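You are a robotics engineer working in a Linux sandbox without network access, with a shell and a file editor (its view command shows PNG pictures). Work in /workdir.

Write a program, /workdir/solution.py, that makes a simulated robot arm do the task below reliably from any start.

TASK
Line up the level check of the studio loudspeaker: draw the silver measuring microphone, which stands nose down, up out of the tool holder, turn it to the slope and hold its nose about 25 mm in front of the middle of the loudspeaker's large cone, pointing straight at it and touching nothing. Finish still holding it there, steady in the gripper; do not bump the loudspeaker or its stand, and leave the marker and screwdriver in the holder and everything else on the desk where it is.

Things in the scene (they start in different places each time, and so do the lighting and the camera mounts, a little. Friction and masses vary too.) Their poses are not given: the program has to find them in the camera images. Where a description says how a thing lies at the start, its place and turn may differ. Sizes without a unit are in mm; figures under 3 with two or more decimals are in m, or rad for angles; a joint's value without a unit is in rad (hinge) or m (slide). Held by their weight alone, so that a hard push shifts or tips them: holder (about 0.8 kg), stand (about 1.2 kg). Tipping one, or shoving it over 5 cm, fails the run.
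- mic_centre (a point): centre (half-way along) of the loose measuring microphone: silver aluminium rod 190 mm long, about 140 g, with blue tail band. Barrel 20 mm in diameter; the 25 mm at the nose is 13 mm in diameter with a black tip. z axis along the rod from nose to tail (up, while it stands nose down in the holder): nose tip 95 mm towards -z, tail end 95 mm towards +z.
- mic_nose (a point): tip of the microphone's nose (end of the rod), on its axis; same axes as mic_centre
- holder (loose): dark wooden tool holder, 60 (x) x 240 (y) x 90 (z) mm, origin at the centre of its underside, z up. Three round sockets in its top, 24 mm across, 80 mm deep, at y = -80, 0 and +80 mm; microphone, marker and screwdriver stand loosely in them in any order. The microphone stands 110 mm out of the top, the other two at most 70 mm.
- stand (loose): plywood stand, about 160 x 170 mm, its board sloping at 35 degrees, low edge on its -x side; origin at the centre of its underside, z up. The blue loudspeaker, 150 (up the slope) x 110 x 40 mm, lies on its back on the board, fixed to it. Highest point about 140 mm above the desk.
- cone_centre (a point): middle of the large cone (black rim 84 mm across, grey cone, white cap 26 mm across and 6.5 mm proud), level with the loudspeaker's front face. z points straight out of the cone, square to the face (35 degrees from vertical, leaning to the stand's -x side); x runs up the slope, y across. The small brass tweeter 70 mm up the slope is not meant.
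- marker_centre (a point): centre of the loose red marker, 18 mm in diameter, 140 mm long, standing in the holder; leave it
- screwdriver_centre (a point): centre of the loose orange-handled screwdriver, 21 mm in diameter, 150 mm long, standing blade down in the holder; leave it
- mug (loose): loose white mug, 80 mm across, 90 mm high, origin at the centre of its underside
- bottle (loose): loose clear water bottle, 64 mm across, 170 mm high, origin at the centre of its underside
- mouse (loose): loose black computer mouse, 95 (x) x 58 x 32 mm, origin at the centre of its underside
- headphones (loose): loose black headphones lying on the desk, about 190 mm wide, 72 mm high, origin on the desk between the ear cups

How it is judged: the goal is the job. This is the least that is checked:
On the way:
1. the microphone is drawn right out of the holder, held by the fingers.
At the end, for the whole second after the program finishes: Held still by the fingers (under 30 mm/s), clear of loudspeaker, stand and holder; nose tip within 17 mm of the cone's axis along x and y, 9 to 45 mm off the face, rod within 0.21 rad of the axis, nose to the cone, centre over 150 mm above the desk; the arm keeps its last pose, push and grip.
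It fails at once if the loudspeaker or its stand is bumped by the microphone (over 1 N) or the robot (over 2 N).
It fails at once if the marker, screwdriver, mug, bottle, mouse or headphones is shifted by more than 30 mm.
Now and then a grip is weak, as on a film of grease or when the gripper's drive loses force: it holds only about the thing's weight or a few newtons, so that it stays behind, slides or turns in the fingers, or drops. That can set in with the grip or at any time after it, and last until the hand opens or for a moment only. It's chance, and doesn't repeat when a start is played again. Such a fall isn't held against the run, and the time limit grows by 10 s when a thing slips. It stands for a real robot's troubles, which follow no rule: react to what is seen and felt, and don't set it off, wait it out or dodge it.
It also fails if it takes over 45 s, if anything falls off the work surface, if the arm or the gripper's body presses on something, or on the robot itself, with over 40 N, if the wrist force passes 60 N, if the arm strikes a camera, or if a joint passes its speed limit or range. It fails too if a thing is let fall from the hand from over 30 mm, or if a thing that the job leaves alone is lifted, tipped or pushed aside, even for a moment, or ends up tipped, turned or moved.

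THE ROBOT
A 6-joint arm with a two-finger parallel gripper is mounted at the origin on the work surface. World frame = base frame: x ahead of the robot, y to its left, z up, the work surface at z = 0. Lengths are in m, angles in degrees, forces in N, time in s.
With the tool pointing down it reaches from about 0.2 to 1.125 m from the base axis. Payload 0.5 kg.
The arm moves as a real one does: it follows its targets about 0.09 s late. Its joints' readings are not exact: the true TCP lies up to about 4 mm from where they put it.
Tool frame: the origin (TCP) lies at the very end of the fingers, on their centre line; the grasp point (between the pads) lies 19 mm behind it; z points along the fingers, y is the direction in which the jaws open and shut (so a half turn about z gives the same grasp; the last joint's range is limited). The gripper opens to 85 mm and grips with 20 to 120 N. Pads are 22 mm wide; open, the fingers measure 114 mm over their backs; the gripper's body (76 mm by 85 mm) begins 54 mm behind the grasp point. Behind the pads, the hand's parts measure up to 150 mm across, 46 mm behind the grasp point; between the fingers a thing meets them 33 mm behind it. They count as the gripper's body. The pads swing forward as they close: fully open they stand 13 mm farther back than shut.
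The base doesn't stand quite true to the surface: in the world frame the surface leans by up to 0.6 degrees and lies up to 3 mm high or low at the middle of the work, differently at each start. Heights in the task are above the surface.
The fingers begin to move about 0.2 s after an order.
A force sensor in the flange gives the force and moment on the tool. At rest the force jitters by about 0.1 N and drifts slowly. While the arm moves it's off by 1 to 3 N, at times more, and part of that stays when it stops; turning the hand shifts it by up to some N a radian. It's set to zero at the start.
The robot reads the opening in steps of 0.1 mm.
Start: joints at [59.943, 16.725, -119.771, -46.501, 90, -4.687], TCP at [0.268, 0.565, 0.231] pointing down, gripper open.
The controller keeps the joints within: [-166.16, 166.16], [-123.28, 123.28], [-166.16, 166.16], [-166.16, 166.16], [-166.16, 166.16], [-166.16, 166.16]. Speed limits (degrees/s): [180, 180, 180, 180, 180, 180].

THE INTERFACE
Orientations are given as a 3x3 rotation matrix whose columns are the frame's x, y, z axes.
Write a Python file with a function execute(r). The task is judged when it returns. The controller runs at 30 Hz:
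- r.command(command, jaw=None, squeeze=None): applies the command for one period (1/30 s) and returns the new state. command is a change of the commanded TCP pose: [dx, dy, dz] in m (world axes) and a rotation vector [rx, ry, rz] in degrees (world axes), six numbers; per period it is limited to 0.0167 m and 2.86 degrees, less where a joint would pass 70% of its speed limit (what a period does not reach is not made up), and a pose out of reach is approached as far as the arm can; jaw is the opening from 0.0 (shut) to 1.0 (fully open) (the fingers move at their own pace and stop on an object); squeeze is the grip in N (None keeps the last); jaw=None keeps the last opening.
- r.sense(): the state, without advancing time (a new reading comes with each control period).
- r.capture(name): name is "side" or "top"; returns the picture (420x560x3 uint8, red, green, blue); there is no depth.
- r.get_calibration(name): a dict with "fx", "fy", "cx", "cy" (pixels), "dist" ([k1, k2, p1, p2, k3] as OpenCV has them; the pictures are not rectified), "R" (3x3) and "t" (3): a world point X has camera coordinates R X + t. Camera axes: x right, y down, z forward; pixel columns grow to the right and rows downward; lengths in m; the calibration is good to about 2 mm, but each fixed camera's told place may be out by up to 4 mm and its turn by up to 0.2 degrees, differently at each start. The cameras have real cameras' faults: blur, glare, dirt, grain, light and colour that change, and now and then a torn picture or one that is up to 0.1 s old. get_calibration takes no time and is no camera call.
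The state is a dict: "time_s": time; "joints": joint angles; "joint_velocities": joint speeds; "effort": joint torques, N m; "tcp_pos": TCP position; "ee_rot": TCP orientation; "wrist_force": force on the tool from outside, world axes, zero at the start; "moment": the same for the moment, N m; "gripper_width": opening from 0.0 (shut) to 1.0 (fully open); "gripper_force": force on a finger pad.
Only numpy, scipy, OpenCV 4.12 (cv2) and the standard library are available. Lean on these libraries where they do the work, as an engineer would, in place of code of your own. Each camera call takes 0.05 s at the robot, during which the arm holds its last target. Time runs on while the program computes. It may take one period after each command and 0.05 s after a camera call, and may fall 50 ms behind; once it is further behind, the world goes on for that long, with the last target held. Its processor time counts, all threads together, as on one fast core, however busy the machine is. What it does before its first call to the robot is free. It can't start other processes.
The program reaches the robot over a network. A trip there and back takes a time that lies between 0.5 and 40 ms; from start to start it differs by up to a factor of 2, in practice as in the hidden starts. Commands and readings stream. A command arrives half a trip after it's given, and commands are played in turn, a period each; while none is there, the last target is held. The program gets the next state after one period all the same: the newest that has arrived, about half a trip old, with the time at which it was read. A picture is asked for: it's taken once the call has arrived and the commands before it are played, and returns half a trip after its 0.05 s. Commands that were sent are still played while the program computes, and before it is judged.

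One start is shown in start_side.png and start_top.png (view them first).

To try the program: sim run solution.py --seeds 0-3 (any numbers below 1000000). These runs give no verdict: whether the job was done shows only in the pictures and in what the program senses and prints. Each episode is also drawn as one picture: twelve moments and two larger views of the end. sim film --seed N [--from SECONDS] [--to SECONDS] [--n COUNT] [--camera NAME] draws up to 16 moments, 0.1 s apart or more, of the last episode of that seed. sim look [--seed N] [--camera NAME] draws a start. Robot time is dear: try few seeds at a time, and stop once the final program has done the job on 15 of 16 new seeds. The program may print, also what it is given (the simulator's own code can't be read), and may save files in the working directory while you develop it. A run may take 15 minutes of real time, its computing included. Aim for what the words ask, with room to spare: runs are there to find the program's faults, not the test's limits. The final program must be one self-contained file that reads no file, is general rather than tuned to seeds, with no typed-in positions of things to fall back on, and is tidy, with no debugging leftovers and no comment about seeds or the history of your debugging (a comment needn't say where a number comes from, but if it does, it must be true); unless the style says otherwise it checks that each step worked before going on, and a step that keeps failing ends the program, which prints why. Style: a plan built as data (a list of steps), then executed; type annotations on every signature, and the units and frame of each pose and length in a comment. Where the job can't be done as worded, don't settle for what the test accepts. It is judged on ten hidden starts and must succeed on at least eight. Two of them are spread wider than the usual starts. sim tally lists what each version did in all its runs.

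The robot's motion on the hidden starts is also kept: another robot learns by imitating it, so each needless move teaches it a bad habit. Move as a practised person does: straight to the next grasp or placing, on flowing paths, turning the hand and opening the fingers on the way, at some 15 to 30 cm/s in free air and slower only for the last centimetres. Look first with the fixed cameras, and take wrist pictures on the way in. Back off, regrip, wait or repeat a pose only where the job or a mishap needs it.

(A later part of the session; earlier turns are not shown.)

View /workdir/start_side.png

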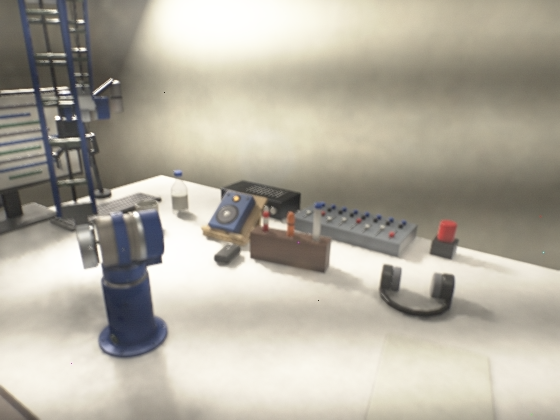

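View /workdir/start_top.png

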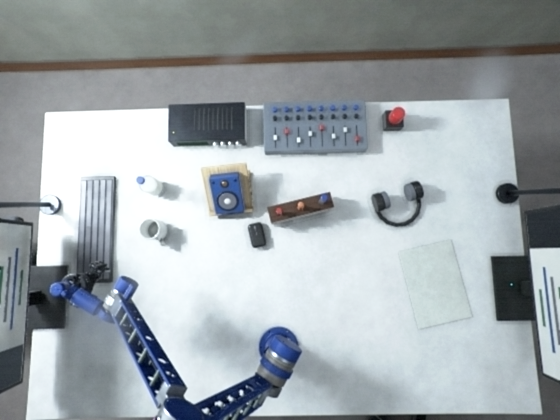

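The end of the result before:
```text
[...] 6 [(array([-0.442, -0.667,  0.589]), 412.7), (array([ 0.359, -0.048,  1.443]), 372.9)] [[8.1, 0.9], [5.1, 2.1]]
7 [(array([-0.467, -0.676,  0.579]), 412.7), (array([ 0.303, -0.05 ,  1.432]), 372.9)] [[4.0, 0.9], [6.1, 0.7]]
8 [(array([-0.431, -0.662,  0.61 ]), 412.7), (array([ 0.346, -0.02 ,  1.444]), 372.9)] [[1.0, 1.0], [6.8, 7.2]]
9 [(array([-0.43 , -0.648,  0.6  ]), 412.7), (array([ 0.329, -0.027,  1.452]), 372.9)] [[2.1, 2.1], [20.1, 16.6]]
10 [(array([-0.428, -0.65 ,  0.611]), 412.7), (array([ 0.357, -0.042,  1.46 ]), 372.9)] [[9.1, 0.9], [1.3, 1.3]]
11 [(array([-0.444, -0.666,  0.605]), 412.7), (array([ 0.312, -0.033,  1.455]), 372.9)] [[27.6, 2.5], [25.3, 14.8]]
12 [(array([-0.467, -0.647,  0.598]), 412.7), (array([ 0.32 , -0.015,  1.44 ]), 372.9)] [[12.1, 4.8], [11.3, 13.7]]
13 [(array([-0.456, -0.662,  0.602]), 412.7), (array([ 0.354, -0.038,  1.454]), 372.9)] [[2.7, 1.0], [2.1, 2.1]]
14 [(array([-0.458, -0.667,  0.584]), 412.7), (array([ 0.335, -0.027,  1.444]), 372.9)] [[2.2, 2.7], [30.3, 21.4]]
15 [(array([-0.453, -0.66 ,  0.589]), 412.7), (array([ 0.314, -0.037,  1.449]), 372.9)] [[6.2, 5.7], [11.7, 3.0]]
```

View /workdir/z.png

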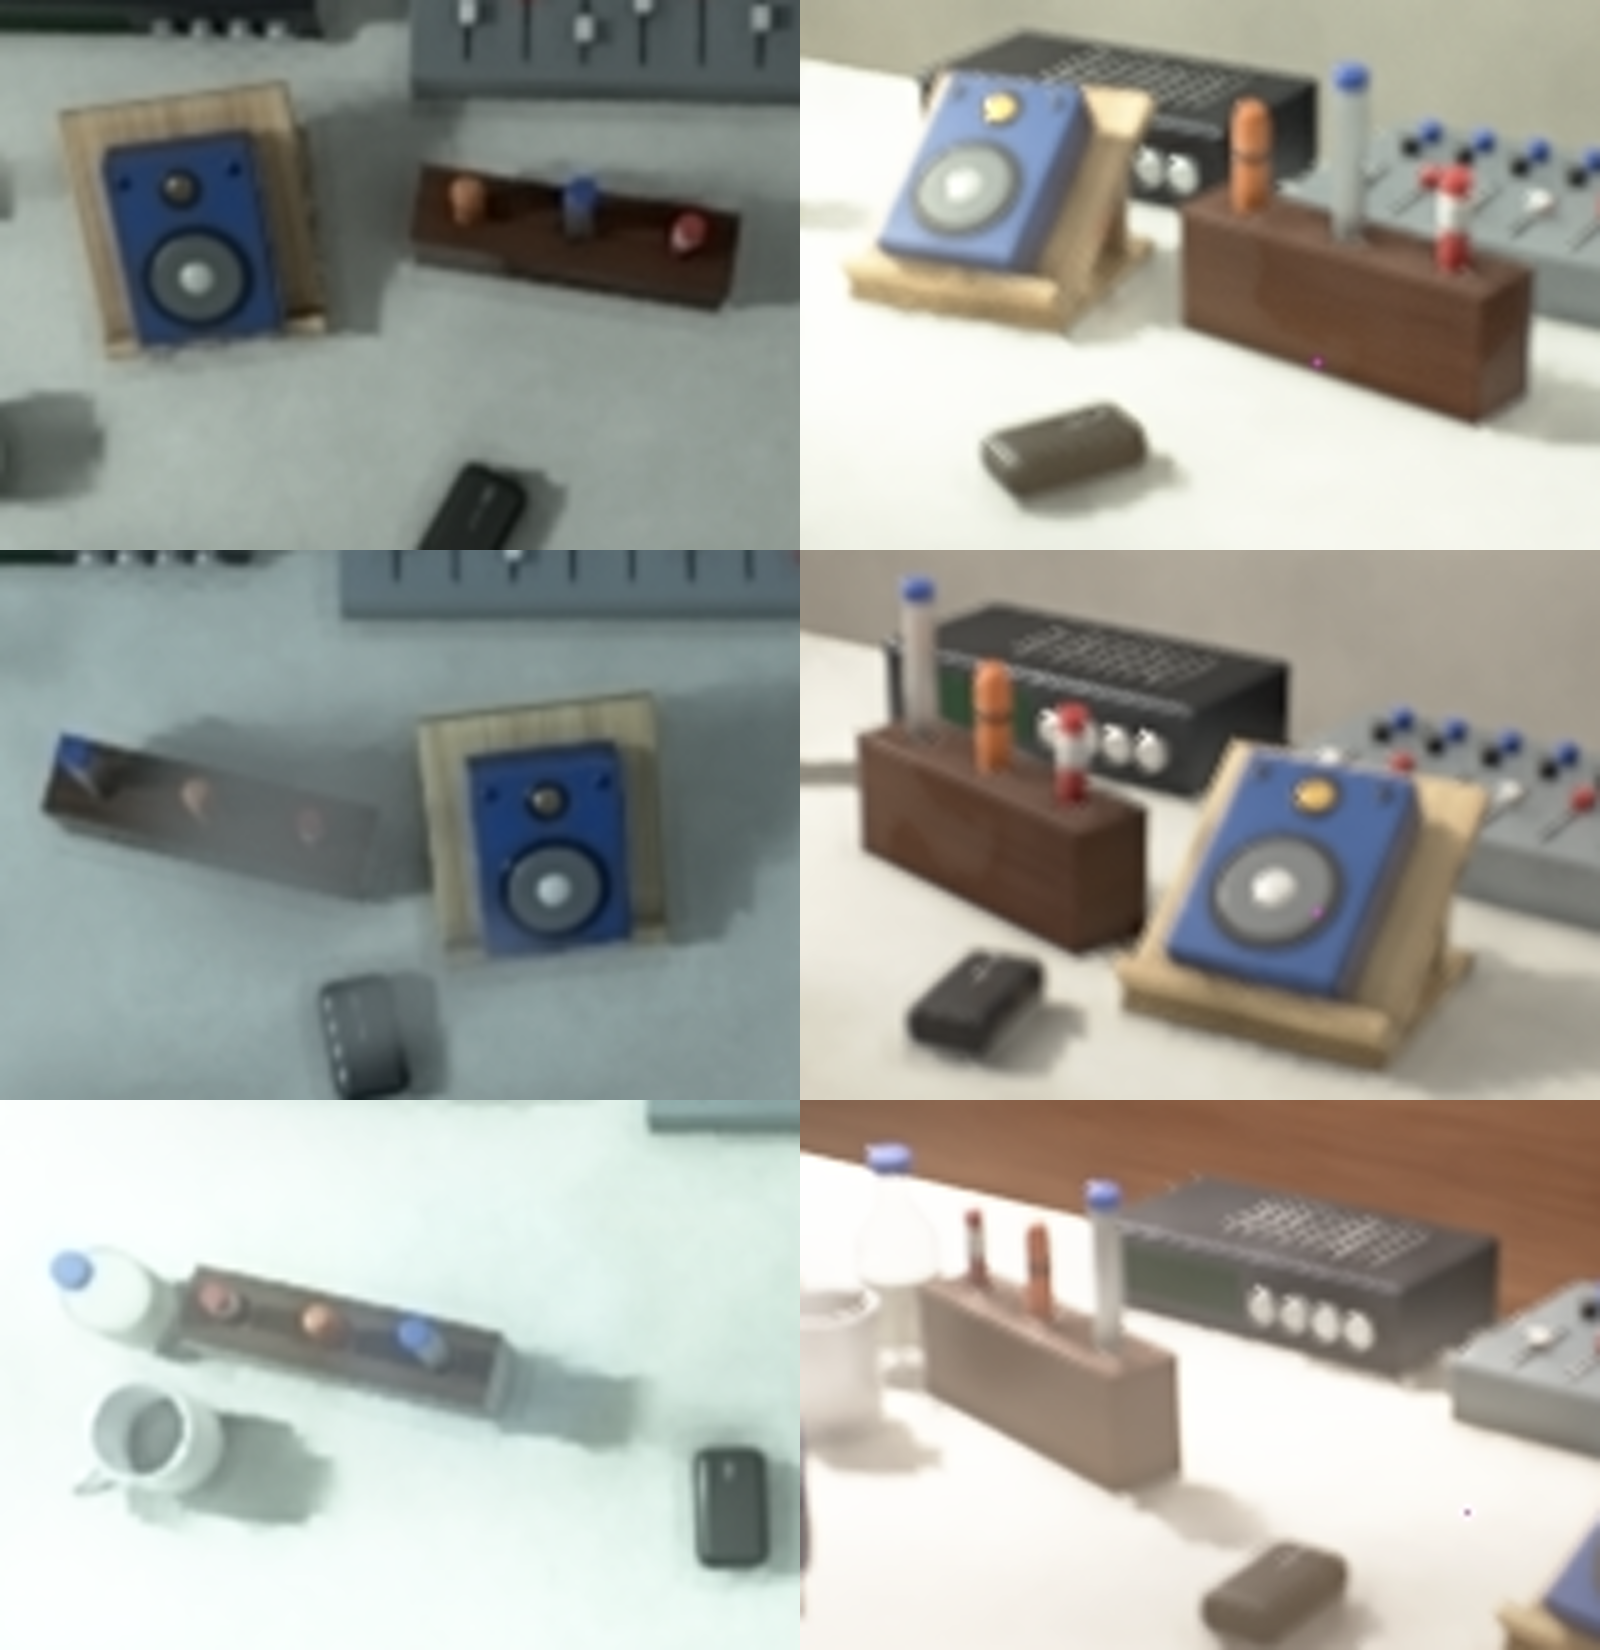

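```bash
cd /workdir; cat > p1.py <<'E'
import pickle,cv2,numpy as np,time
from scipy.optimize import least_squares
from scipy.spatial.transform import Rotation as Rot
class View:
    def __init__(s,cal,imgs):
        s.c=cal; s.R=np.array(cal['R']); s.t=np.array(cal['t']); s.o=-s.R.T@s.t
        f=[i.astype(np.float32) for i in imgs]; m=np.mean([i.mean((0,1)) for i in f],0)
        s.img=np.median([i*(m/i.mean((0,1))) for i in f],0).astype(np.float32)
    def proj(s,P):
        q=P@s.R.T+s.t; x=q[...,:2]/q[...,2:]; r=(x*x).sum(-1,keepdims=True); k=s.c['dist']
        return x*(1+r*(k[0]+r*k[1]))*[s.c['fx'],s.c['fy']]+[s.c['cx'],s.c['cy']]
    def samp(s,P,img=None):
        from scipy.ndimage import map_coordinates as mc
        u=s.proj(P); img=s.img if img is None else img
        return np.stack([mc(img[...,c],[u[...,1],u[...,0]],order=1,mode='nearest') for c in range(3)],-1)
def load(s):
    d=pickle.load(open(f'data/s{s}.pkl','rb')); return [View(d['cal'][n],d['img'][n]) for n in('top','side')]
def fr(yaw,sl=35): return Rot.from_euler('ZY',[yaw,-np.radians(sl)]).as_matrix()
def sm(d,w=.003): return 1/(1+np.exp(np.clip(d/w*2,-30,30)))
def tmpl(P):
    r=np.hypot(P[:,0],P[:,1]); rt=np.hypot(P[:,0]-.07,P[:,1])
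    return np.stack([sm(r-.042),sm(r-.036),sm(r-.013),sm(rt-.016),sm(rt-.010)],1)
def grid(st): 
    g=np.mgrid[-.045:.092:st,-.048:.049:st].reshape(2,-1).T; return np.c_[g,np.zeros(len(g))]
if __name__=='__main__':
  A=[[],[]]
  for s in range(16):
    V=load(s); v=V[0]
    b=v.img[...,2]/(v.img[...,0]+v.img[...,1]+10)*2; b=cv2.GaussianBlur(b,(0,0),8); b[260:]=0;b[:130]=0; b[:,:140]=0
    y,x=np.unravel_index(b.argmax(),b.shape)
    d=v.R.T@[(x-v.c['cx'])/v.c['fx'],(y-v.c['cy'])/v.c['fy'],1]; c=v.o+d*(.1-v.o[2])/d[2]
    P=grid(.003); B=np.c_[np.ones(len(P)),P[:,:2],tmpl(P)]; Q=np.linalg.qr(B)[0]
    def res(p,V=V):
        o=[]
        for v in V:
            S=v.samp(p[:3]+P@fr(p[3]).T); S=S-Q[:,:3]@(Q[:,:3].T@S); o.append((S-Q@(Q.T@S)).ravel()/np.linalg.norm(S))
        return np.concatenate(o)
    c0=min(([c[0]+dx,c[1]+dy,.085,0] for dx in np.arange(-.06,.01,.008) for dy in np.arange(-.03,.03,.008)),key=lambda p:(res(np.array(p),V[:1])**2).sum())
    f=least_squares(res,c0,x_scale=[.01,.01,.01,.1]); p=f.x
    print(s,p.round(4),(f.fun.reshape(2,-1)**2).sum(1).round(2))
    g=np.mgrid[.13:-.1:-.0005,.1:-.1:-.0005]; G=np.stack([g[0],g[1],0*g[0]],-1)
    for k in (0,1): A[k].append(V[k].samp(p[:3]+G@fr(p[3]).T))
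  cv2.imwrite('z.png',cv2.resize(np.hstack([np.mean(a,0) for a in A])[...,::-1]*1.4,None,fx=2,fy=2))
E
python3 p1.py
```

View /workdir/z.png

```text
0 [ 0.5172 -0.1191  0.0822  0.1002] [0.13 0.12]
1 [ 0.5559  0.2088  0.0701 -0.094 ] [0.14 0.83]
2 [ 0.4968 -0.2414  0.087  -0.2298] [0.09 0.16]
3 [ 0.4956  0.1561  0.0799 -0.1527] [0.1 0.4]
4 [ 0.5348 -0.1095  0.0836 -0.1829] [0.15 0.23]
5 [ 0.5799  0.2002  0.0901 -0.2585] [0.17 0.48]
6 [ 0.472  -0.1112  0.0928 -0.1039] [0.08 0.12]
7 [0.5728 0.1891 0.0891 0.162 ] [0.17 0.3 ]
8 [ 0.5721 -0.2426  0.0837 -0.0684] [0.08 0.11]
9 [ 0.5105  0.216   0.0816 -0.0153] [0.22 0.67]
10 [ 0.4789 -0.1935  0.085   0.194 ] [0.17 0.19]
11 [ 0.4823 -0.2513  0.0885 -0.2031] [0.15 0.23]
12 [ 0.5573  0.2603  0.0872 -0.2083] [0.12 0.57]
13 [0.5359 0.2154 0.0838 0.0207] [0.33 0.8 ]
14 [0.4691 0.0948 0.0841 0.0984] [0.15 0.25]
15 [ 0.4867 -0.2435  0.0789 -0.0928] [0.07 0.13]
[ WARN:0@4.782] global loadsave.cpp:1063 imwrite_ Unsupported depth image for selected encoder is fallbacked to CV_8U.
```

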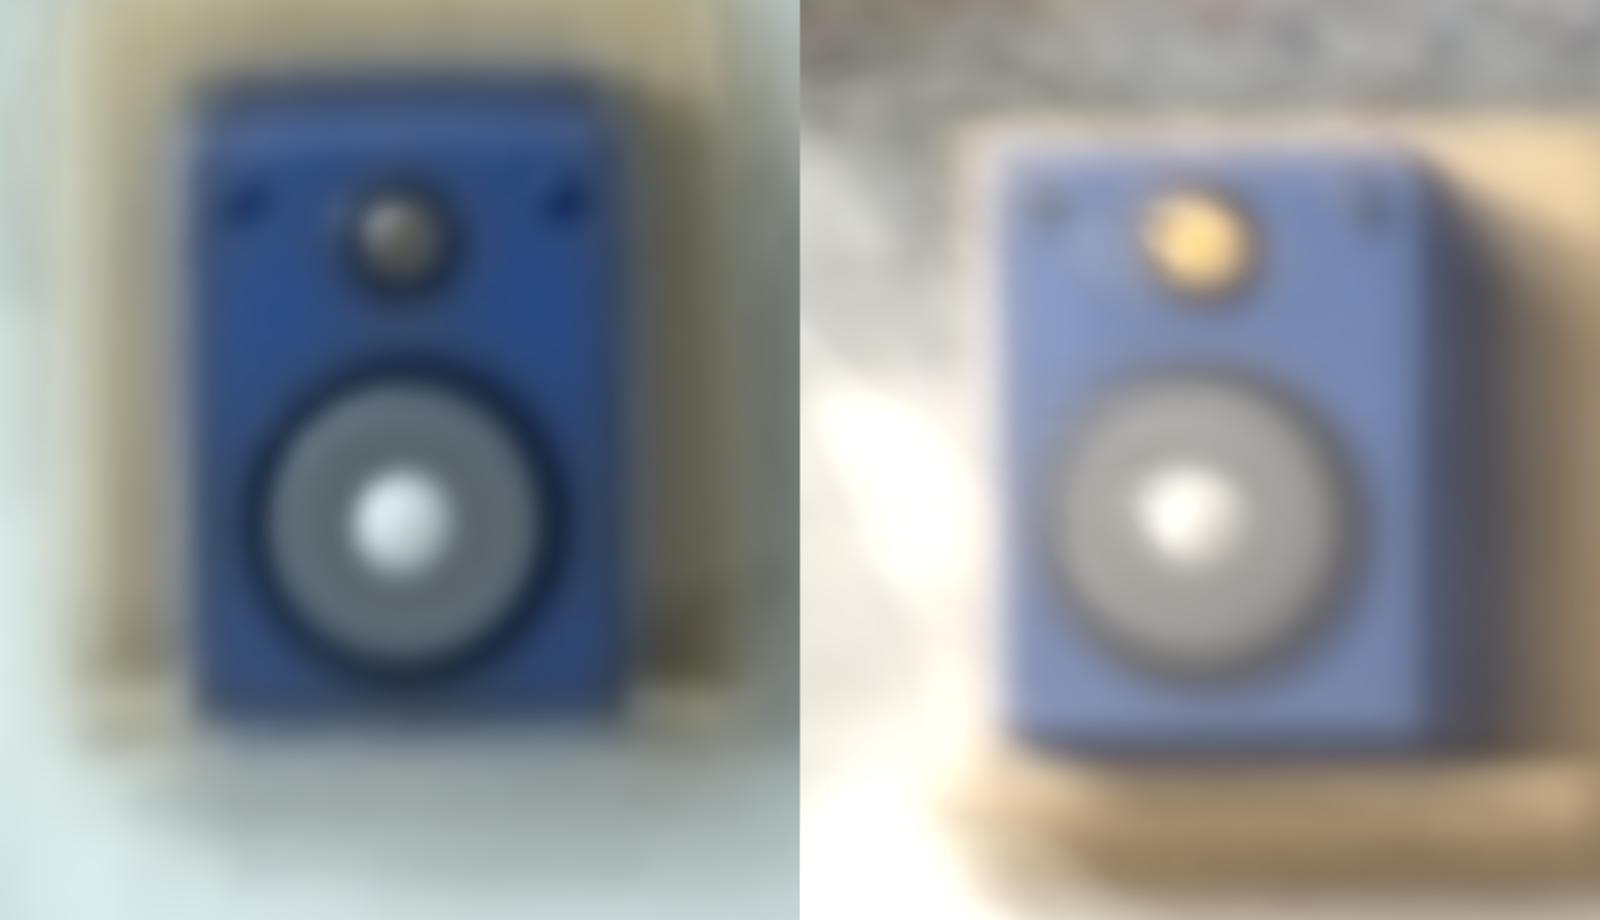

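```bash
cd /workdir; cat > part_vision.py <<'E'
"""Draw the measuring microphone out of its holder and hold it in front of the loudspeaker's cone.

Lengths are in m, angles in rad, forces in N, times in s, and points and directions in the world
(base) frame, unless a comment says otherwise. Orientations are 3x3 matrices of column axes.
"""
from __future__ import annotations

from dataclasses import dataclass
from typing import Any, Callable

import cv2
import numpy as np
from scipy.interpolate import BSpline
from scipy.ndimage import map_coordinates, maximum_filter
from scipy.optimize import least_squares, minimize
from scipy.spatial.transform import Rotation

cv2.setNumThreads(1)

Array = np.ndarray
UP = np.array([0.0, 0.0, 1.0])

# The things (m, rad)
MIC_LENGTH = 0.190
MIC_RADIUS = 0.010
NOSE_LENGTH = 0.025
NOSE_RADIUS = 0.0065
TAIL_HEIGHT = 0.200                              # tail end above the desk, in the holder
BAND_HEIGHT = 0.194                              # middle of the blue band, likewise
HOLDER_SIZE = np.array([0.060, 0.240, 0.090])    # holder frame
SOCKETS = (-0.080, 0.0, 0.080)                   # along the holder's y
SLOPE = np.radians(35.0)
CONE_HEIGHT = 0.085                              # cone centre above the desk
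SEARCH_AREA = ((0.22, 0.85), (-0.55, 0.55))      # world x and y ranges that are searched


class Failure(Exception):
    """A step cannot be done; the message says why."""


def unit(v: Array) -> Array:
    return v / np.linalg.norm(v, axis=-1, keepdims=True)


def about_z(yaw: float) -> Array:
    c, s = np.cos(yaw), np.sin(yaw)
    return np.array([[c, -s, 0.0], [s, c, 0.0], [0.0, 0.0, 1.0]])


def mesh(*axes: Array) -> Array:
    """All combinations of the given values, one per row."""
    return np.stack(np.meshgrid(*axes, indexing="ij"), -1).reshape(-1, len(axes))


# ---------------------------------------------------------------------------------------------
# Cameras

class View:
    """One fixed camera's picture (the median of a few, against grain and tears) and its geometry."""

    def __init__(self, calibration: dict[str, Any], pictures: list[Array]) -> None:
        self.rot = np.asarray(calibration["R"], float)
        self.shift = np.asarray(calibration["t"], float)
        self.origin = -self.rot.T @ self.shift                            # m, world
        self.focal = np.array([calibration["fx"], calibration["fy"]])     # pixels
        self.centre = np.array([calibration["cx"], calibration["cy"]])    # pixels
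        self.dist = np.asarray(calibration["dist"], float)
        means = np.array([cv2.mean(p)[:3] for p in pictures]) + 1e-3
        frames = [p * gain for p, gain in zip(pictures, np.float32(means.mean(0) / means))]
        if len(frames) == 3:
            a, b, c = frames
            frames = [np.maximum(np.minimum(a, b), np.minimum(np.maximum(a, b), c))]
        self.image = frames[0]
        self.log = np.log(self.image + 12.0)

    def project(self, points: Array) -> Array:
        """World points (..., 3) to pixels (..., 2)."""
        q = points @ self.rot.T + self.shift
        xy = q[..., :2] / q[..., 2:]
        r2 = xy[..., :1] ** 2 + xy[..., 1:] ** 2
        k1, k2, _, _, k3 = self.dist
        return xy * (1 + r2 * (k1 + r2 * (k2 + r2 * k3))) * self.focal + self.centre

    def at_height(self, pixel: Array, z: float) -> Array:
        """The world point at height z that is seen at a pixel."""
        xy = (np.asarray(pixel, float) - self.centre) / self.focal
        xy = cv2.undistortPoints(xy.reshape(1, 1, 2), np.eye(3), self.dist).ravel()
        ray = self.rot.T @ np.append(xy, 1.0)
        return self.origin + ray * (z - self.origin[2]) / ray[2]

    def sample(self, image: Array, points: Array) -> Array:
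        """Values of an image at world points (n, m, 3)."""
        pixels = self.project(points).astype(np.float32)
        return cv2.remap(image, pixels, None, cv2.INTER_LINEAR, borderMode=cv2.BORDER_REPLICATE)

    def across(self, points: Array, tangents: Array) -> Array:
        """World directions square both to the tangents and to the line of sight."""
        return unit(np.cross(tangents, points - self.origin))


def triangulate(views: list[View], points: list[Array], height: float) -> Array:
    """The point nearest to each view's line of sight to its point, and to the known height."""
    rows, sides = [1.3 * UP[None]], [[1.3 * height]]
    for view, point in zip(views, points):
        ray = unit(point - view.origin)
        rows.append(np.eye(3) - np.outer(ray, ray))
        sides.append(rows[-1] @ point)
    return np.linalg.lstsq(np.vstack(rows), np.concatenate(sides), rcond=None)[0]


def climb(score: Callable[[Array], Array], start: Array, steps: Array, rounds: int) -> tuple[Array, float]:
    """Maximise a score of many parameter rows at once, on ever finer grids round the best row."""
    offsets = mesh(*[np.array([0.0, -1.0, 1.0])] * len(start)) * steps
    best, value = np.asarray(start, float), 0.0
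    for _ in range(rounds):
        rows = best + offsets
        values = score(rows)
        best, value = rows[values.argmax()], float(values.max())
        offsets = offsets * 0.6
    return best, value


def placed(poses: Array, points: Array, z: float) -> Array:
    """Points (m, 3) of a thing in the world (n, m, 3), for its poses (n, 3: x, y, yaw) at height z."""
    c, s = np.cos(poses[:, 2:]), np.sin(poses[:, 2:])
    x, y = points[:, 0], points[:, 1]
    return np.stack([poses[:, :1] + c * x - s * y, poses[:, 1:2] + s * x + c * y,
                     np.broadcast_to(z + points[:, 2], (len(poses), len(points)))], -1)


# ---------------------------------------------------------------------------------------------
# The loudspeaker

FACE_TILT = Rotation.from_euler("y", -SLOPE).as_matrix()    # cone frame in the stand's frame


class FacePattern:
    """The loudspeaker's front as rings of unknown colours, sampled at a given pitch."""

    def __init__(self, pitch: float) -> None:
        xy = mesh(np.arange(-0.048, 0.090, pitch), np.arange(-0.048, 0.0481, pitch))    # cone frame
        cone, tweeter = np.hypot(*xy.T), np.hypot(xy[:, 0] - 0.070, xy[:, 1])
        discs = [0.5 + 0.5 * np.tanh((radius - r) / max(0.0035, 0.6 * pitch)) for r, radius in
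                 ((cone, 0.042), (cone, 0.036), (cone, 0.013), (tweeter, 0.017), (tweeter, 0.011))]
        proud = 0.001 + 0.003 * (discs[2] + discs[4])
        self.points = np.c_[xy, proud] @ FACE_TILT.T    # stand's axes, from the cone centre
        # Three columns of shading, then five of the pattern.
        self.basis = np.float32(np.linalg.qr(np.column_stack([np.ones(len(xy)), xy, *discs]))[0])

    def match(self, view: View, poses: Array) -> Array:
        """Share of the picture's detail that the pattern explains, per pose (x, y, yaw) of the cone."""
        colours = view.sample(view.image, placed(poses, self.points, CONE_HEIGHT)).transpose(0, 2, 1)
        colours = colours - colours.mean(2, keepdims=True)
        parts = (colours @ self.basis) ** 2
        detail = (colours ** 2).sum((1, 2)) - parts[..., :3].sum((1, 2))
        return parts[..., 3:].sum((1, 2)) / (detail + 12.0 * len(self.points))


COARSE_FACE, FINE_FACE = FacePattern(0.008), FacePattern(0.003)


@dataclass
class Cone:
    centre: Array        # m, world
    rot: Array           # x up the slope, z out of the cone
    seen: list[Array]    # m, world: the centre as each camera alone places it


def peaks(image: Array, view: View, z: float, count: int) -> list[Array]:
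    """The strongest local maxima of an image, as world points at height z in the search area."""
    rows, cols = np.nonzero((image == cv2.dilate(image, np.ones((7, 7)))) & (image > 0))
    found = []
    for i in np.argsort(-image[rows, cols]):
        point = view.at_height(np.array([cols[i], rows[i]]), z)
        if all(low < v < high for v, (low, high) in zip(point, SEARCH_AREA)):
            found.append(point)
            if len(found) == count:
                break
    return found


def spots(image: Array, inner: float, outer: float) -> Array:
    """Difference of Gaussians; the widths are in pixels."""
    return cv2.GaussianBlur(image, (0, 0), inner) - cv2.GaussianBlur(image, (0, 0), outer)


def find_cone(views: list[View]) -> Cone:
    """Try the face's pattern round every bright spot that could be the white cap."""
    yaws = np.radians(np.arange(-60.0, 61.0, 15.0))
    caps = [p for view in views for p in peaks(spots(view.log.mean(2), 2.2, 5.0), view, CONE_HEIGHT, 40)]
    poses = np.array([[p[0], p[1], yaw] for p in caps for yaw in yaws])
    rough = np.max([COARSE_FACE.match(view, poses) for view in views], 0).reshape(len(caps), -1)
    fits = []
    for i in np.argsort(-rough.max(1))[:3]:
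        start = poses[i * len(yaws) + rough[i].argmax()]
        fits.append([climb(lambda p: COARSE_FACE.match(view, p), start, np.array([0.009, 0.009, 0.12]), 4)
                     for view in views])
    best = max(fits, key=lambda fit: sum(value for _, value in fit))
    best = [climb(lambda p: FINE_FACE.match(view, p), pose, np.array([0.002, 0.002, 0.05]), 5)
            for view, (pose, _) in zip(views, best)]
    values = np.array([value for _, value in best])
    if values.max() < 0.6:
        raise Failure("the loudspeaker's cone is not to be seen")
    good = [i for i, value in enumerate(values) if value > 0.45]
    seen = [np.append(best[i if i in good else good[0]][0][:2], CONE_HEIGHT) for i in range(len(views))]
    yaw = np.average([best[i][0][2] for i in good], weights=(1.0 - values[good]) ** -2)
    centre = triangulate([views[i] for i in good], [seen[i] for i in good], CONE_HEIGHT)
    print('cone',values.round(2),[b[0].round(4) for b in best],centre.round(4)) #DBG
    return Cone(centre, about_z(yaw) @ FACE_TILT, seen)


# ---------------------------------------------------------------------------------------------
# The holder and the microphone in it

@dataclass
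class Holder:
    centre: Array        # m, world: centre of the underside
    yaw: float           # rad, world
    socket: Array        # m, world: mouth of the microphone's socket
    tail: Array          # m, world: the microphone's tail end


def holder_outline(view: View, pose: Array) -> tuple[Array, Array]:
    """Points just inside and just outside the holder's outline in a view (holder frame)."""
    eye = about_z(pose[2]).T @ (view.origin - np.append(pose[:2], 0.0))
    middle = UP * HOLDER_SIZE / 2
    points, outward = [], []
    for along in range(3):
        i, j = (along + 1) % 3, (along + 2) % 3
        for sign_i, sign_j in ((-1, -1), (-1, 1), (1, -1), (1, 1)):
            corner = middle.copy()
            corner[[i, j]] += np.array([sign_i, sign_j]) * HOLDER_SIZE[[i, j]] / 2
            if (sign_i * (eye - corner)[i] > 0) == (sign_j * (eye - corner)[j] > 0):
                continue
            tangent = np.eye(3)[along]
            normal = unit(np.cross(tangent, corner - eye))
            for s in np.linspace(-0.44, 0.44, 14 if along == 1 else 7) * HOLDER_SIZE[along]:
                points.append(corner + s * tangent)
                outward.append(normal * np.sign(normal @ (corner - middle)))
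    return np.array(points) - 0.003 * np.array(outward), np.array(points) + 0.003 * np.array(outward)


def holder_match(view: View, poses: Array, near: Array) -> Array:
    """How well the holder's outline is borne out (0 to 1), per pose (x, y, yaw) close to `near`."""
    inside, outside = (view.sample(view.log, placed(poses, p, 0.0)) for p in holder_outline(view, near))
    step = outside - inside
    strength = np.maximum(step.mean(2) + 1.5 * (step[..., 2] - step[..., 0]), 0.0)    # dark and brown inside
    return (strength / (strength + 0.3)).mean(1)


def blueness(view: View) -> Array:
    return view.log[..., 2] - 0.6 * view.log[..., 0] - 0.4 * view.log[..., 1]


def find_holder(views: list[View]) -> Holder:
    """Find the blue spot at the tail's height that has the holder's outline under it."""
    blue = [spots(blueness(view), 1.6, 4.0) for view in views]
    near_blue = [cv2.dilate(image, np.ones((7, 7))) for image in blue]
    bands = np.array([p for view, image in zip(views, blue) for p in peaks(image, view, BAND_HEIGHT, 25)])
    strength = np.prod([np.maximum(view.sample(image, bands[None])[0], 1e-3) ** 0.5
                        for view, image in zip(views, near_blue)], 0)
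    yaws = np.radians(np.arange(-88.0, 90.0, 4.0))
    trials = []
    for i in np.argsort(-strength)[:6]:
        for socket in SOCKETS:
            poses = np.c_[bands[i, 0] + socket * np.sin(yaws), bands[i, 1] - socket * np.cos(yaws), yaws]
            values = holder_match(views[0], poses, poses[len(poses) // 2])
            trials.append((values.max(), poses[values.argmax()], socket, i))
    fits = []
    for _, start, socket, i in sorted(trials, key=lambda trial: -trial[0])[:5]:
        fit = [climb(lambda p: holder_match(view, p, start), start, np.array([0.006, 0.006, 0.05]), 6)
               for view in views]
        fits.append((np.mean([value for _, value in fit]), strength[i], fit, socket, bands[i]))
    value, band_strength, fit, socket, band = max(fits, key=lambda f: f[0] * f[1] ** 0.3)
    if value < 0.25 or band_strength < 0.02:
        raise Failure("the microphone is not to be seen in the holder")
    mouths = [placed(pose[None], np.array([[0.0, socket, 0.0]]), HOLDER_SIZE[2])[0, 0] for pose, _ in fit]
    seen = []
    for view, image, mouth in zip(views, blue, mouths):
        xy, _ = climb(lambda p: view.sample(image, np.c_[p, np.full(len(p), BAND_HEIGHT)][None])[0],
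                      mouth[:2], np.array([0.006, 0.006]), 7)
        seen.append(np.append(xy, BAND_HEIGHT))
    mouth = triangulate(views, mouths, HOLDER_SIZE[2])
    tail = triangulate(views, seen, BAND_HEIGHT) + (TAIL_HEIGHT - BAND_HEIGHT) * UP
    yaw = float(fit[0][0][2])
    print('holder',[(round(f[0],2),round(float(f[1]),3),f[3]) for f in fits],[(p.round(3),round(v,2)) for p,v in fit],'\n   band-mouth',[((a-b)[:2]*1000).round(1) for a,b in zip(seen,mouths)],mouth.round(4),tail.round(4)) #DBG
    return Holder(mouth - about_z(yaw) @ [0.0, socket, HOLDER_SIZE[2]], yaw, mouth, tail)
E
cat > t1.py <<'E'
import os; os.environ['OPENBLAS_NUM_THREADS']='1'
import pickle,time,sys
from part_vision import *
np.set_printoptions(legacy='1.25',suppress=True)
T=[[],[]]
for s in range(16):
    d=pickle.load(open(f'data/s{s}.pkl','rb')); t=time.time()
    V=[View(d['cal'][n],d['img'][n]) for n in('top','side')]; t1=time.time()
    print('--',s); c=find_cone(V); t2=time.time(); h=find_holder(V); print('   t',round(t1-t,3),round(t2-t1,3),round(time.time()-t2,3))
    for k,v in enumerate(V):
        u=v.project(h.centre+[0,0,.1]).astype(int); x0,y0=u[0]-45,u[1]-45
        im=cv2.resize(np.clip(v.image[y0:y0+80,x0:x0+90,::-1],0,255).astype(np.uint8),None,fx=3.5,fy=3.5,interpolation=cv2.INTER_CUBIC)
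        po=np.array([*h.centre[:2],h.yaw]); a,b=holder_outline(v,po)
        for p in list(placed(po[None],(a+b)/2,h.centre[2])[0])+[h.tail,h.socket]:
            q=(v.project(p)-[x0,y0]+.5)*3.5; cv2.circle(im,tuple(q.astype(int)),1,(0,255,0),-1)
        T[k].append(im)
A=[x for p in zip(*T) for x in p]; A+=[A[0]*0]*4
cv2.imwrite('z.png',np.vstack([np.hstack(A[i:i+6]) for i in range(0,36,6)]))
E
python3 t1.py
```

View /workdir/z.png

```text
-- 0
cone [0.86 0.89] [array([ 0.5179, -0.1193,  0.1085]), array([ 0.5099, -0.1232,  0.0912])] [ 0.5171 -0.1195  0.0839]
holder [(0.48, 0.259, 0.08), (0.48, 0.259, 0.08), (0.21, 0.259, -0.08), (0.2, 0.259, -0.08), (0.2, 0.259, 0.0)] [(array([ 0.577,  0.132, -0.253]), 0.35), (array([ 0.574,  0.131, -0.271]), 0.62)] 
   band-mouth [array([0.8, 1. ]), array([-1.3,  0.8])] [0.5967 0.2093 0.0898] [0.5971 0.2108 0.1997]
   t 0.017 0.076 0.067
-- 1
cone [0.88 0.7 ] [array([ 0.5536,  0.2074, -0.059 ]), array([ 0.5502,  0.1915, -0.1217])] [0.5562 0.2031 0.0836]
holder [(0.47, 0.183, 0.0), (0.35, 0.173, 0.0), (0.26, 0.183, 0.08), (0.25, 0.173, 0.08), (0.18, 0.183, -0.08)] [(array([ 0.599, -0.226,  0.234]), 0.53), (array([ 0.608, -0.233,  0.247]), 0.41)] 
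   band-mouth [array([4.4, 0.3]), array([-14.6,  -6.3])] [ 0.6019 -0.2303  0.0902] [ 0.605  -0.2303  0.198 ]
   t 0.013 0.072 0.067
-- 2
cone [0.9  0.88] [array([ 0.4985, -0.2426, -0.2138]), array([ 0.4992, -0.2403, -0.2445])] [ 0.4983 -0.2417  0.0853]
holder [(0.58, 0.249, 0.08), (0.29, 0.249, 0.0), (0.18, 0.249, -0.08), (0.22, 0.25, -0.08), (0.15, 0.277, 0.08)] [(array([ 0.632,  0.12 , -0.213]), 0.63), (array([ 0.641,  0.127, -0.25 ]), 0.54)] 
   band-mouth [array([-2.8, -1. ]), array([0.5, 1.1])] [0.6504 0.1978 0.0915] [0.6475 0.1965 0.2016]
   t 0.008 0.074 0.067
-- 3
cone [0.89 0.52] [array([ 0.4958,  0.1554, -0.1874]), array([ 0.4866,  0.1471, -0.1628])] [0.4954 0.1547 0.0836]
holder [(0.62, 0.261, 0.0), (0.62, 0.261, 0.0), (0.31, 0.261, 0.08), (0.28, 0.261, -0.08), (0.27, 0.261, -0.08)] [(array([ 0.644, -0.195,  0.048]), 0.62), (array([ 0.64 , -0.192,  0.009]), 0.62)] 
   band-mouth [array([-3.6, -0.2]), array([-4.1,  0.1])] [ 0.6433 -0.1934  0.0899] [ 0.6396 -0.1934  0.1999]
   t 0.011 0.076 0.067
-- 4
cone [0.86 0.8 ] [array([ 0.5348, -0.1085, -0.1603]), array([ 0.5325, -0.113 , -0.1814])] [ 0.5352 -0.1099  0.0844]
holder [(0.55, 0.197, 0.08), (0.55, 0.197, 0.08), (0.3, 0.197, 0.0), (0.31, 0.197, 0.0), (0.24, 0.197, -0.08)] [(array([ 0.626,  0.145, -0.227]), 0.53), (array([ 0.626,  0.141, -0.236]), 0.57)] 
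   band-mouth [array([-2.2, -4.8]), array([-0.3, -1.4])] [0.6454 0.2212 0.0898] [0.6429 0.217  0.2001]
   t 0.009 0.073 0.068
-- 5
cone [0.82 0.63] [array([ 0.582 ,  0.1998, -0.2553]), array([ 0.5902,  0.2083, -0.2771])] [0.582  0.2007 0.0863]
holder [(0.62, 0.257, -0.08), (0.62, 0.257, -0.08), (0.3, 0.257, 0.0), (0.29, 0.257, 0.0), (0.25, 0.257, 0.08)] [(array([ 0.498, -0.221, -0.094]), 0.6), (array([ 0.497, -0.219, -0.144]), 0.64)] 
   band-mouth [array([-0.8, -1.2]), array([-0.9, -5.6])] [ 0.4891 -0.2993  0.0897] [ 0.4892 -0.3025  0.1994]
   t 0.014 0.074 0.066
-- 6
cone [0.91 0.9 ] [array([ 0.4738, -0.1118, -0.0845]), array([ 0.486 , -0.1031, -0.12  ])] [ 0.4748 -0.1104  0.087 ]
holder [(0.58, 0.268, 0.08), (0.58, 0.216, 0.08), (0.26, 0.268, -0.08), (0.29, 0.268, 0.0), (0.26, 0.216, 0.0)] [(array([ 0.545,  0.236, -0.106]), 0.48), (array([ 0.554,  0.24 , -0.086]), 0.69)] 
   band-mouth [array([-5.2, -8. ]), array([1.9, 2.8])] [0.5547 0.3151 0.0909] [0.5487 0.3081 0.2019]
   t 0.01 0.074 0.066
-- 7
cone [0.88 0.81] [array([0.5759, 0.1882, 0.144 ]), array([0.5777, 0.1963, 0.1531])] [0.5745 0.1904 0.0857]
holder [(0.64, 0.304, 0.0), (0.64, 0.304, 0.0), (0.38, 0.304, 0.08), (0.37, 0.304, 0.08), (0.32, 0.304, -0.08)] [(array([ 0.62 , -0.091, -0.129]), 0.66), (array([ 0.623, -0.082, -0.194]), 0.62)] 
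   band-mouth [array([-4.8, -1.4]), array([-1.6, -3.4])] [ 0.6185 -0.0878  0.091 ] [ 0.6145 -0.0906  0.2009]
   t 0.012 0.075 0.066
-- 8
cone [0.91 0.9 ] [array([ 0.5728, -0.2426, -0.0401]), array([ 0.5689, -0.2438, -0.0893])] [ 0.5723 -0.2426  0.0845]
holder [(0.65, 0.289, 0.08), (0.65, 0.289, 0.08), (0.36, 0.289, 0.0), (0.36, 0.289, 0.0), (0.28, 0.235, 0.0)] [(array([0.573, 0.267, 0.129]), 0.69), (array([0.568, 0.263, 0.097]), 0.6)] 
   band-mouth [array([-0.3,  1.3]), array([-5. , -4.8])] [0.5626 0.3457 0.0896] [0.5625 0.3465 0.1989]
   t 0.01 0.073 0.068
-- 9
cone [0.85 0.77] [array([0.5116, 0.2138, 0.1951]), array([0.4961, 0.2112, 0.2071])] [0.5081 0.2164 0.0834]
holder [(0.6, 0.278, 0.08), (0.59, 0.264, 0.08), (0.28, 0.278, 0.0), (0.27, 0.278, -0.08), (0.22, 0.264, 0.0)] [(array([ 0.645, -0.121,  0.14 ]), 0.69), (array([ 0.632, -0.118,  0.08 ]), 0.5)] 
   band-mouth [array([1.1, 0.2]), array([-7.6, -4.9])] [ 0.6319 -0.039   0.0895] [ 0.6328 -0.039   0.1985]
   t 0.013 0.075 0.067
-- 10
cone [0.89 0.88] [array([ 0.481 , -0.1954,  0.1713]), array([ 0.4764, -0.192 ,  0.1562])] [ 0.4795 -0.1933  0.0848]
holder [(0.6, 0.24, 0.08), (0.6, 0.24, 0.08), (0.26, 0.24, 0.0), (0.26, 0.24, 0.0), (0.2, 0.24, -0.08)] [(array([ 0.562,  0.099, -0.184]), 0.61), (array([ 0.559,  0.104, -0.193]), 0.59)] 
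   band-mouth [array([ 0.8, -0.7]), array([ 1.1, -0.6])] [0.5748 0.1793 0.0902] [0.5757 0.1786 0.2002]
   t 0.009 0.074 0.066
-- 11
cone [0.87 0.83] [array([ 0.4832, -0.2509, -0.1778]), array([ 0.4892, -0.2499, -0.2037])] [ 0.4841 -0.2513  0.0858]
holder [(0.45, 0.21, -0.08), (0.44, 0.21, -0.08), (0.29, 0.21, 0.0), (0.29, 0.21, 0.0), (0.2, 0.21, 0.08)] [(array([ 0.556,  0.263, -0.259]), 0.39), (array([ 0.563,  0.269, -0.251]), 0.51)] 
   band-mouth [array([3.1, 2.4]), array([3.4, 2. ])] [0.5365 0.1863 0.091 ] [0.5395 0.1883 0.2009]
   t 0.012 0.073 0.066
-- 12
cone [0.87 0.56] [array([ 0.5591,  0.2601, -0.2025]), array([ 0.5631,  0.2645, -0.2386])] [0.5591 0.2605 0.0857]
holder [(0.49, 0.195, 0.08), (0.49, 0.195, 0.08), (0.22, 0.195, -0.08), (0.24, 0.245, -0.08), (0.24, 0.195, -0.08)] [(array([ 0.652, -0.083, -0.136]), 0.49), (array([ 0.662, -0.076, -0.189]), 0.48)] 
   band-mouth [array([3.3, 0. ]), array([-6.5, -0.8])] [ 0.6638 -0.004   0.0918] [ 0.6653 -0.0027  0.2007]
   t 0.01 0.073 0.066
-- 13
cone [0.88 0.74] [array([ 0.5376,  0.2146, -0.2702]), array([ 0.5292,  0.2077, -0.3084])] [0.5369 0.2143 0.0837]
holder [(0.62, 0.266, 0.0), (0.62, 0.266, 0.0), (0.27, 0.266, 0.08), (0.26, 0.266, -0.08), (0.27, 0.266, 0.08)] [(array([ 0.486, -0.115, -0.104]), 0.58), (array([ 0.475, -0.119, -0.144]), 0.66)] 
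   band-mouth [array([-6. , -1.3]), array([ 6.3, -1.1])] [ 0.4848 -0.115   0.0884] [ 0.4814 -0.1182  0.1997]
   t 0.015 0.079 0.071
-- 14
cone [0.86 0.81] [array([0.4694, 0.0956, 0.1186]), array([0.4677, 0.091 , 0.113 ])] [0.4699 0.0944 0.0845]
holder [(0.48, 0.247, -0.08), (0.48, 0.247, -0.08), (0.21, 0.086, -0.08), (0.2, 0.086, 0.0), (0.24, 0.247, 0.0)] [(array([ 0.643, -0.121,  0.198]), 0.5), (array([ 0.649, -0.119,  0.179]), 0.47)] 
   band-mouth [array([1. , 0.4]), array([-1.6, -1.1])] [ 0.6592 -0.1991  0.0905] [ 0.66   -0.199   0.2001]
   t 0.009 0.072 0.068
-- 15
cone [0.92 0.87] [array([ 0.4867, -0.2423, -0.0842]), array([ 0.4733, -0.2499, -0.0943])] [ 0.4856 -0.2439  0.0828]
holder [(0.6, 0.181, 0.08), (0.59, 0.181, 0.08), (0.31, 0.181, 0.0), (0.32, 0.181, 0.0), (0.28, 0.181, -0.08)] [(array([ 0.577,  0.078, -0.245]), 0.65), (array([ 0.572,  0.072, -0.283]), 0.55)] 
   band-mouth [array([-2.1, -3.1]), array([-11.8,  -7.1])] [0.597  0.1536 0.0894] [0.5938 0.1514 0.1985]
   t 0.013 0.072 0.067
```

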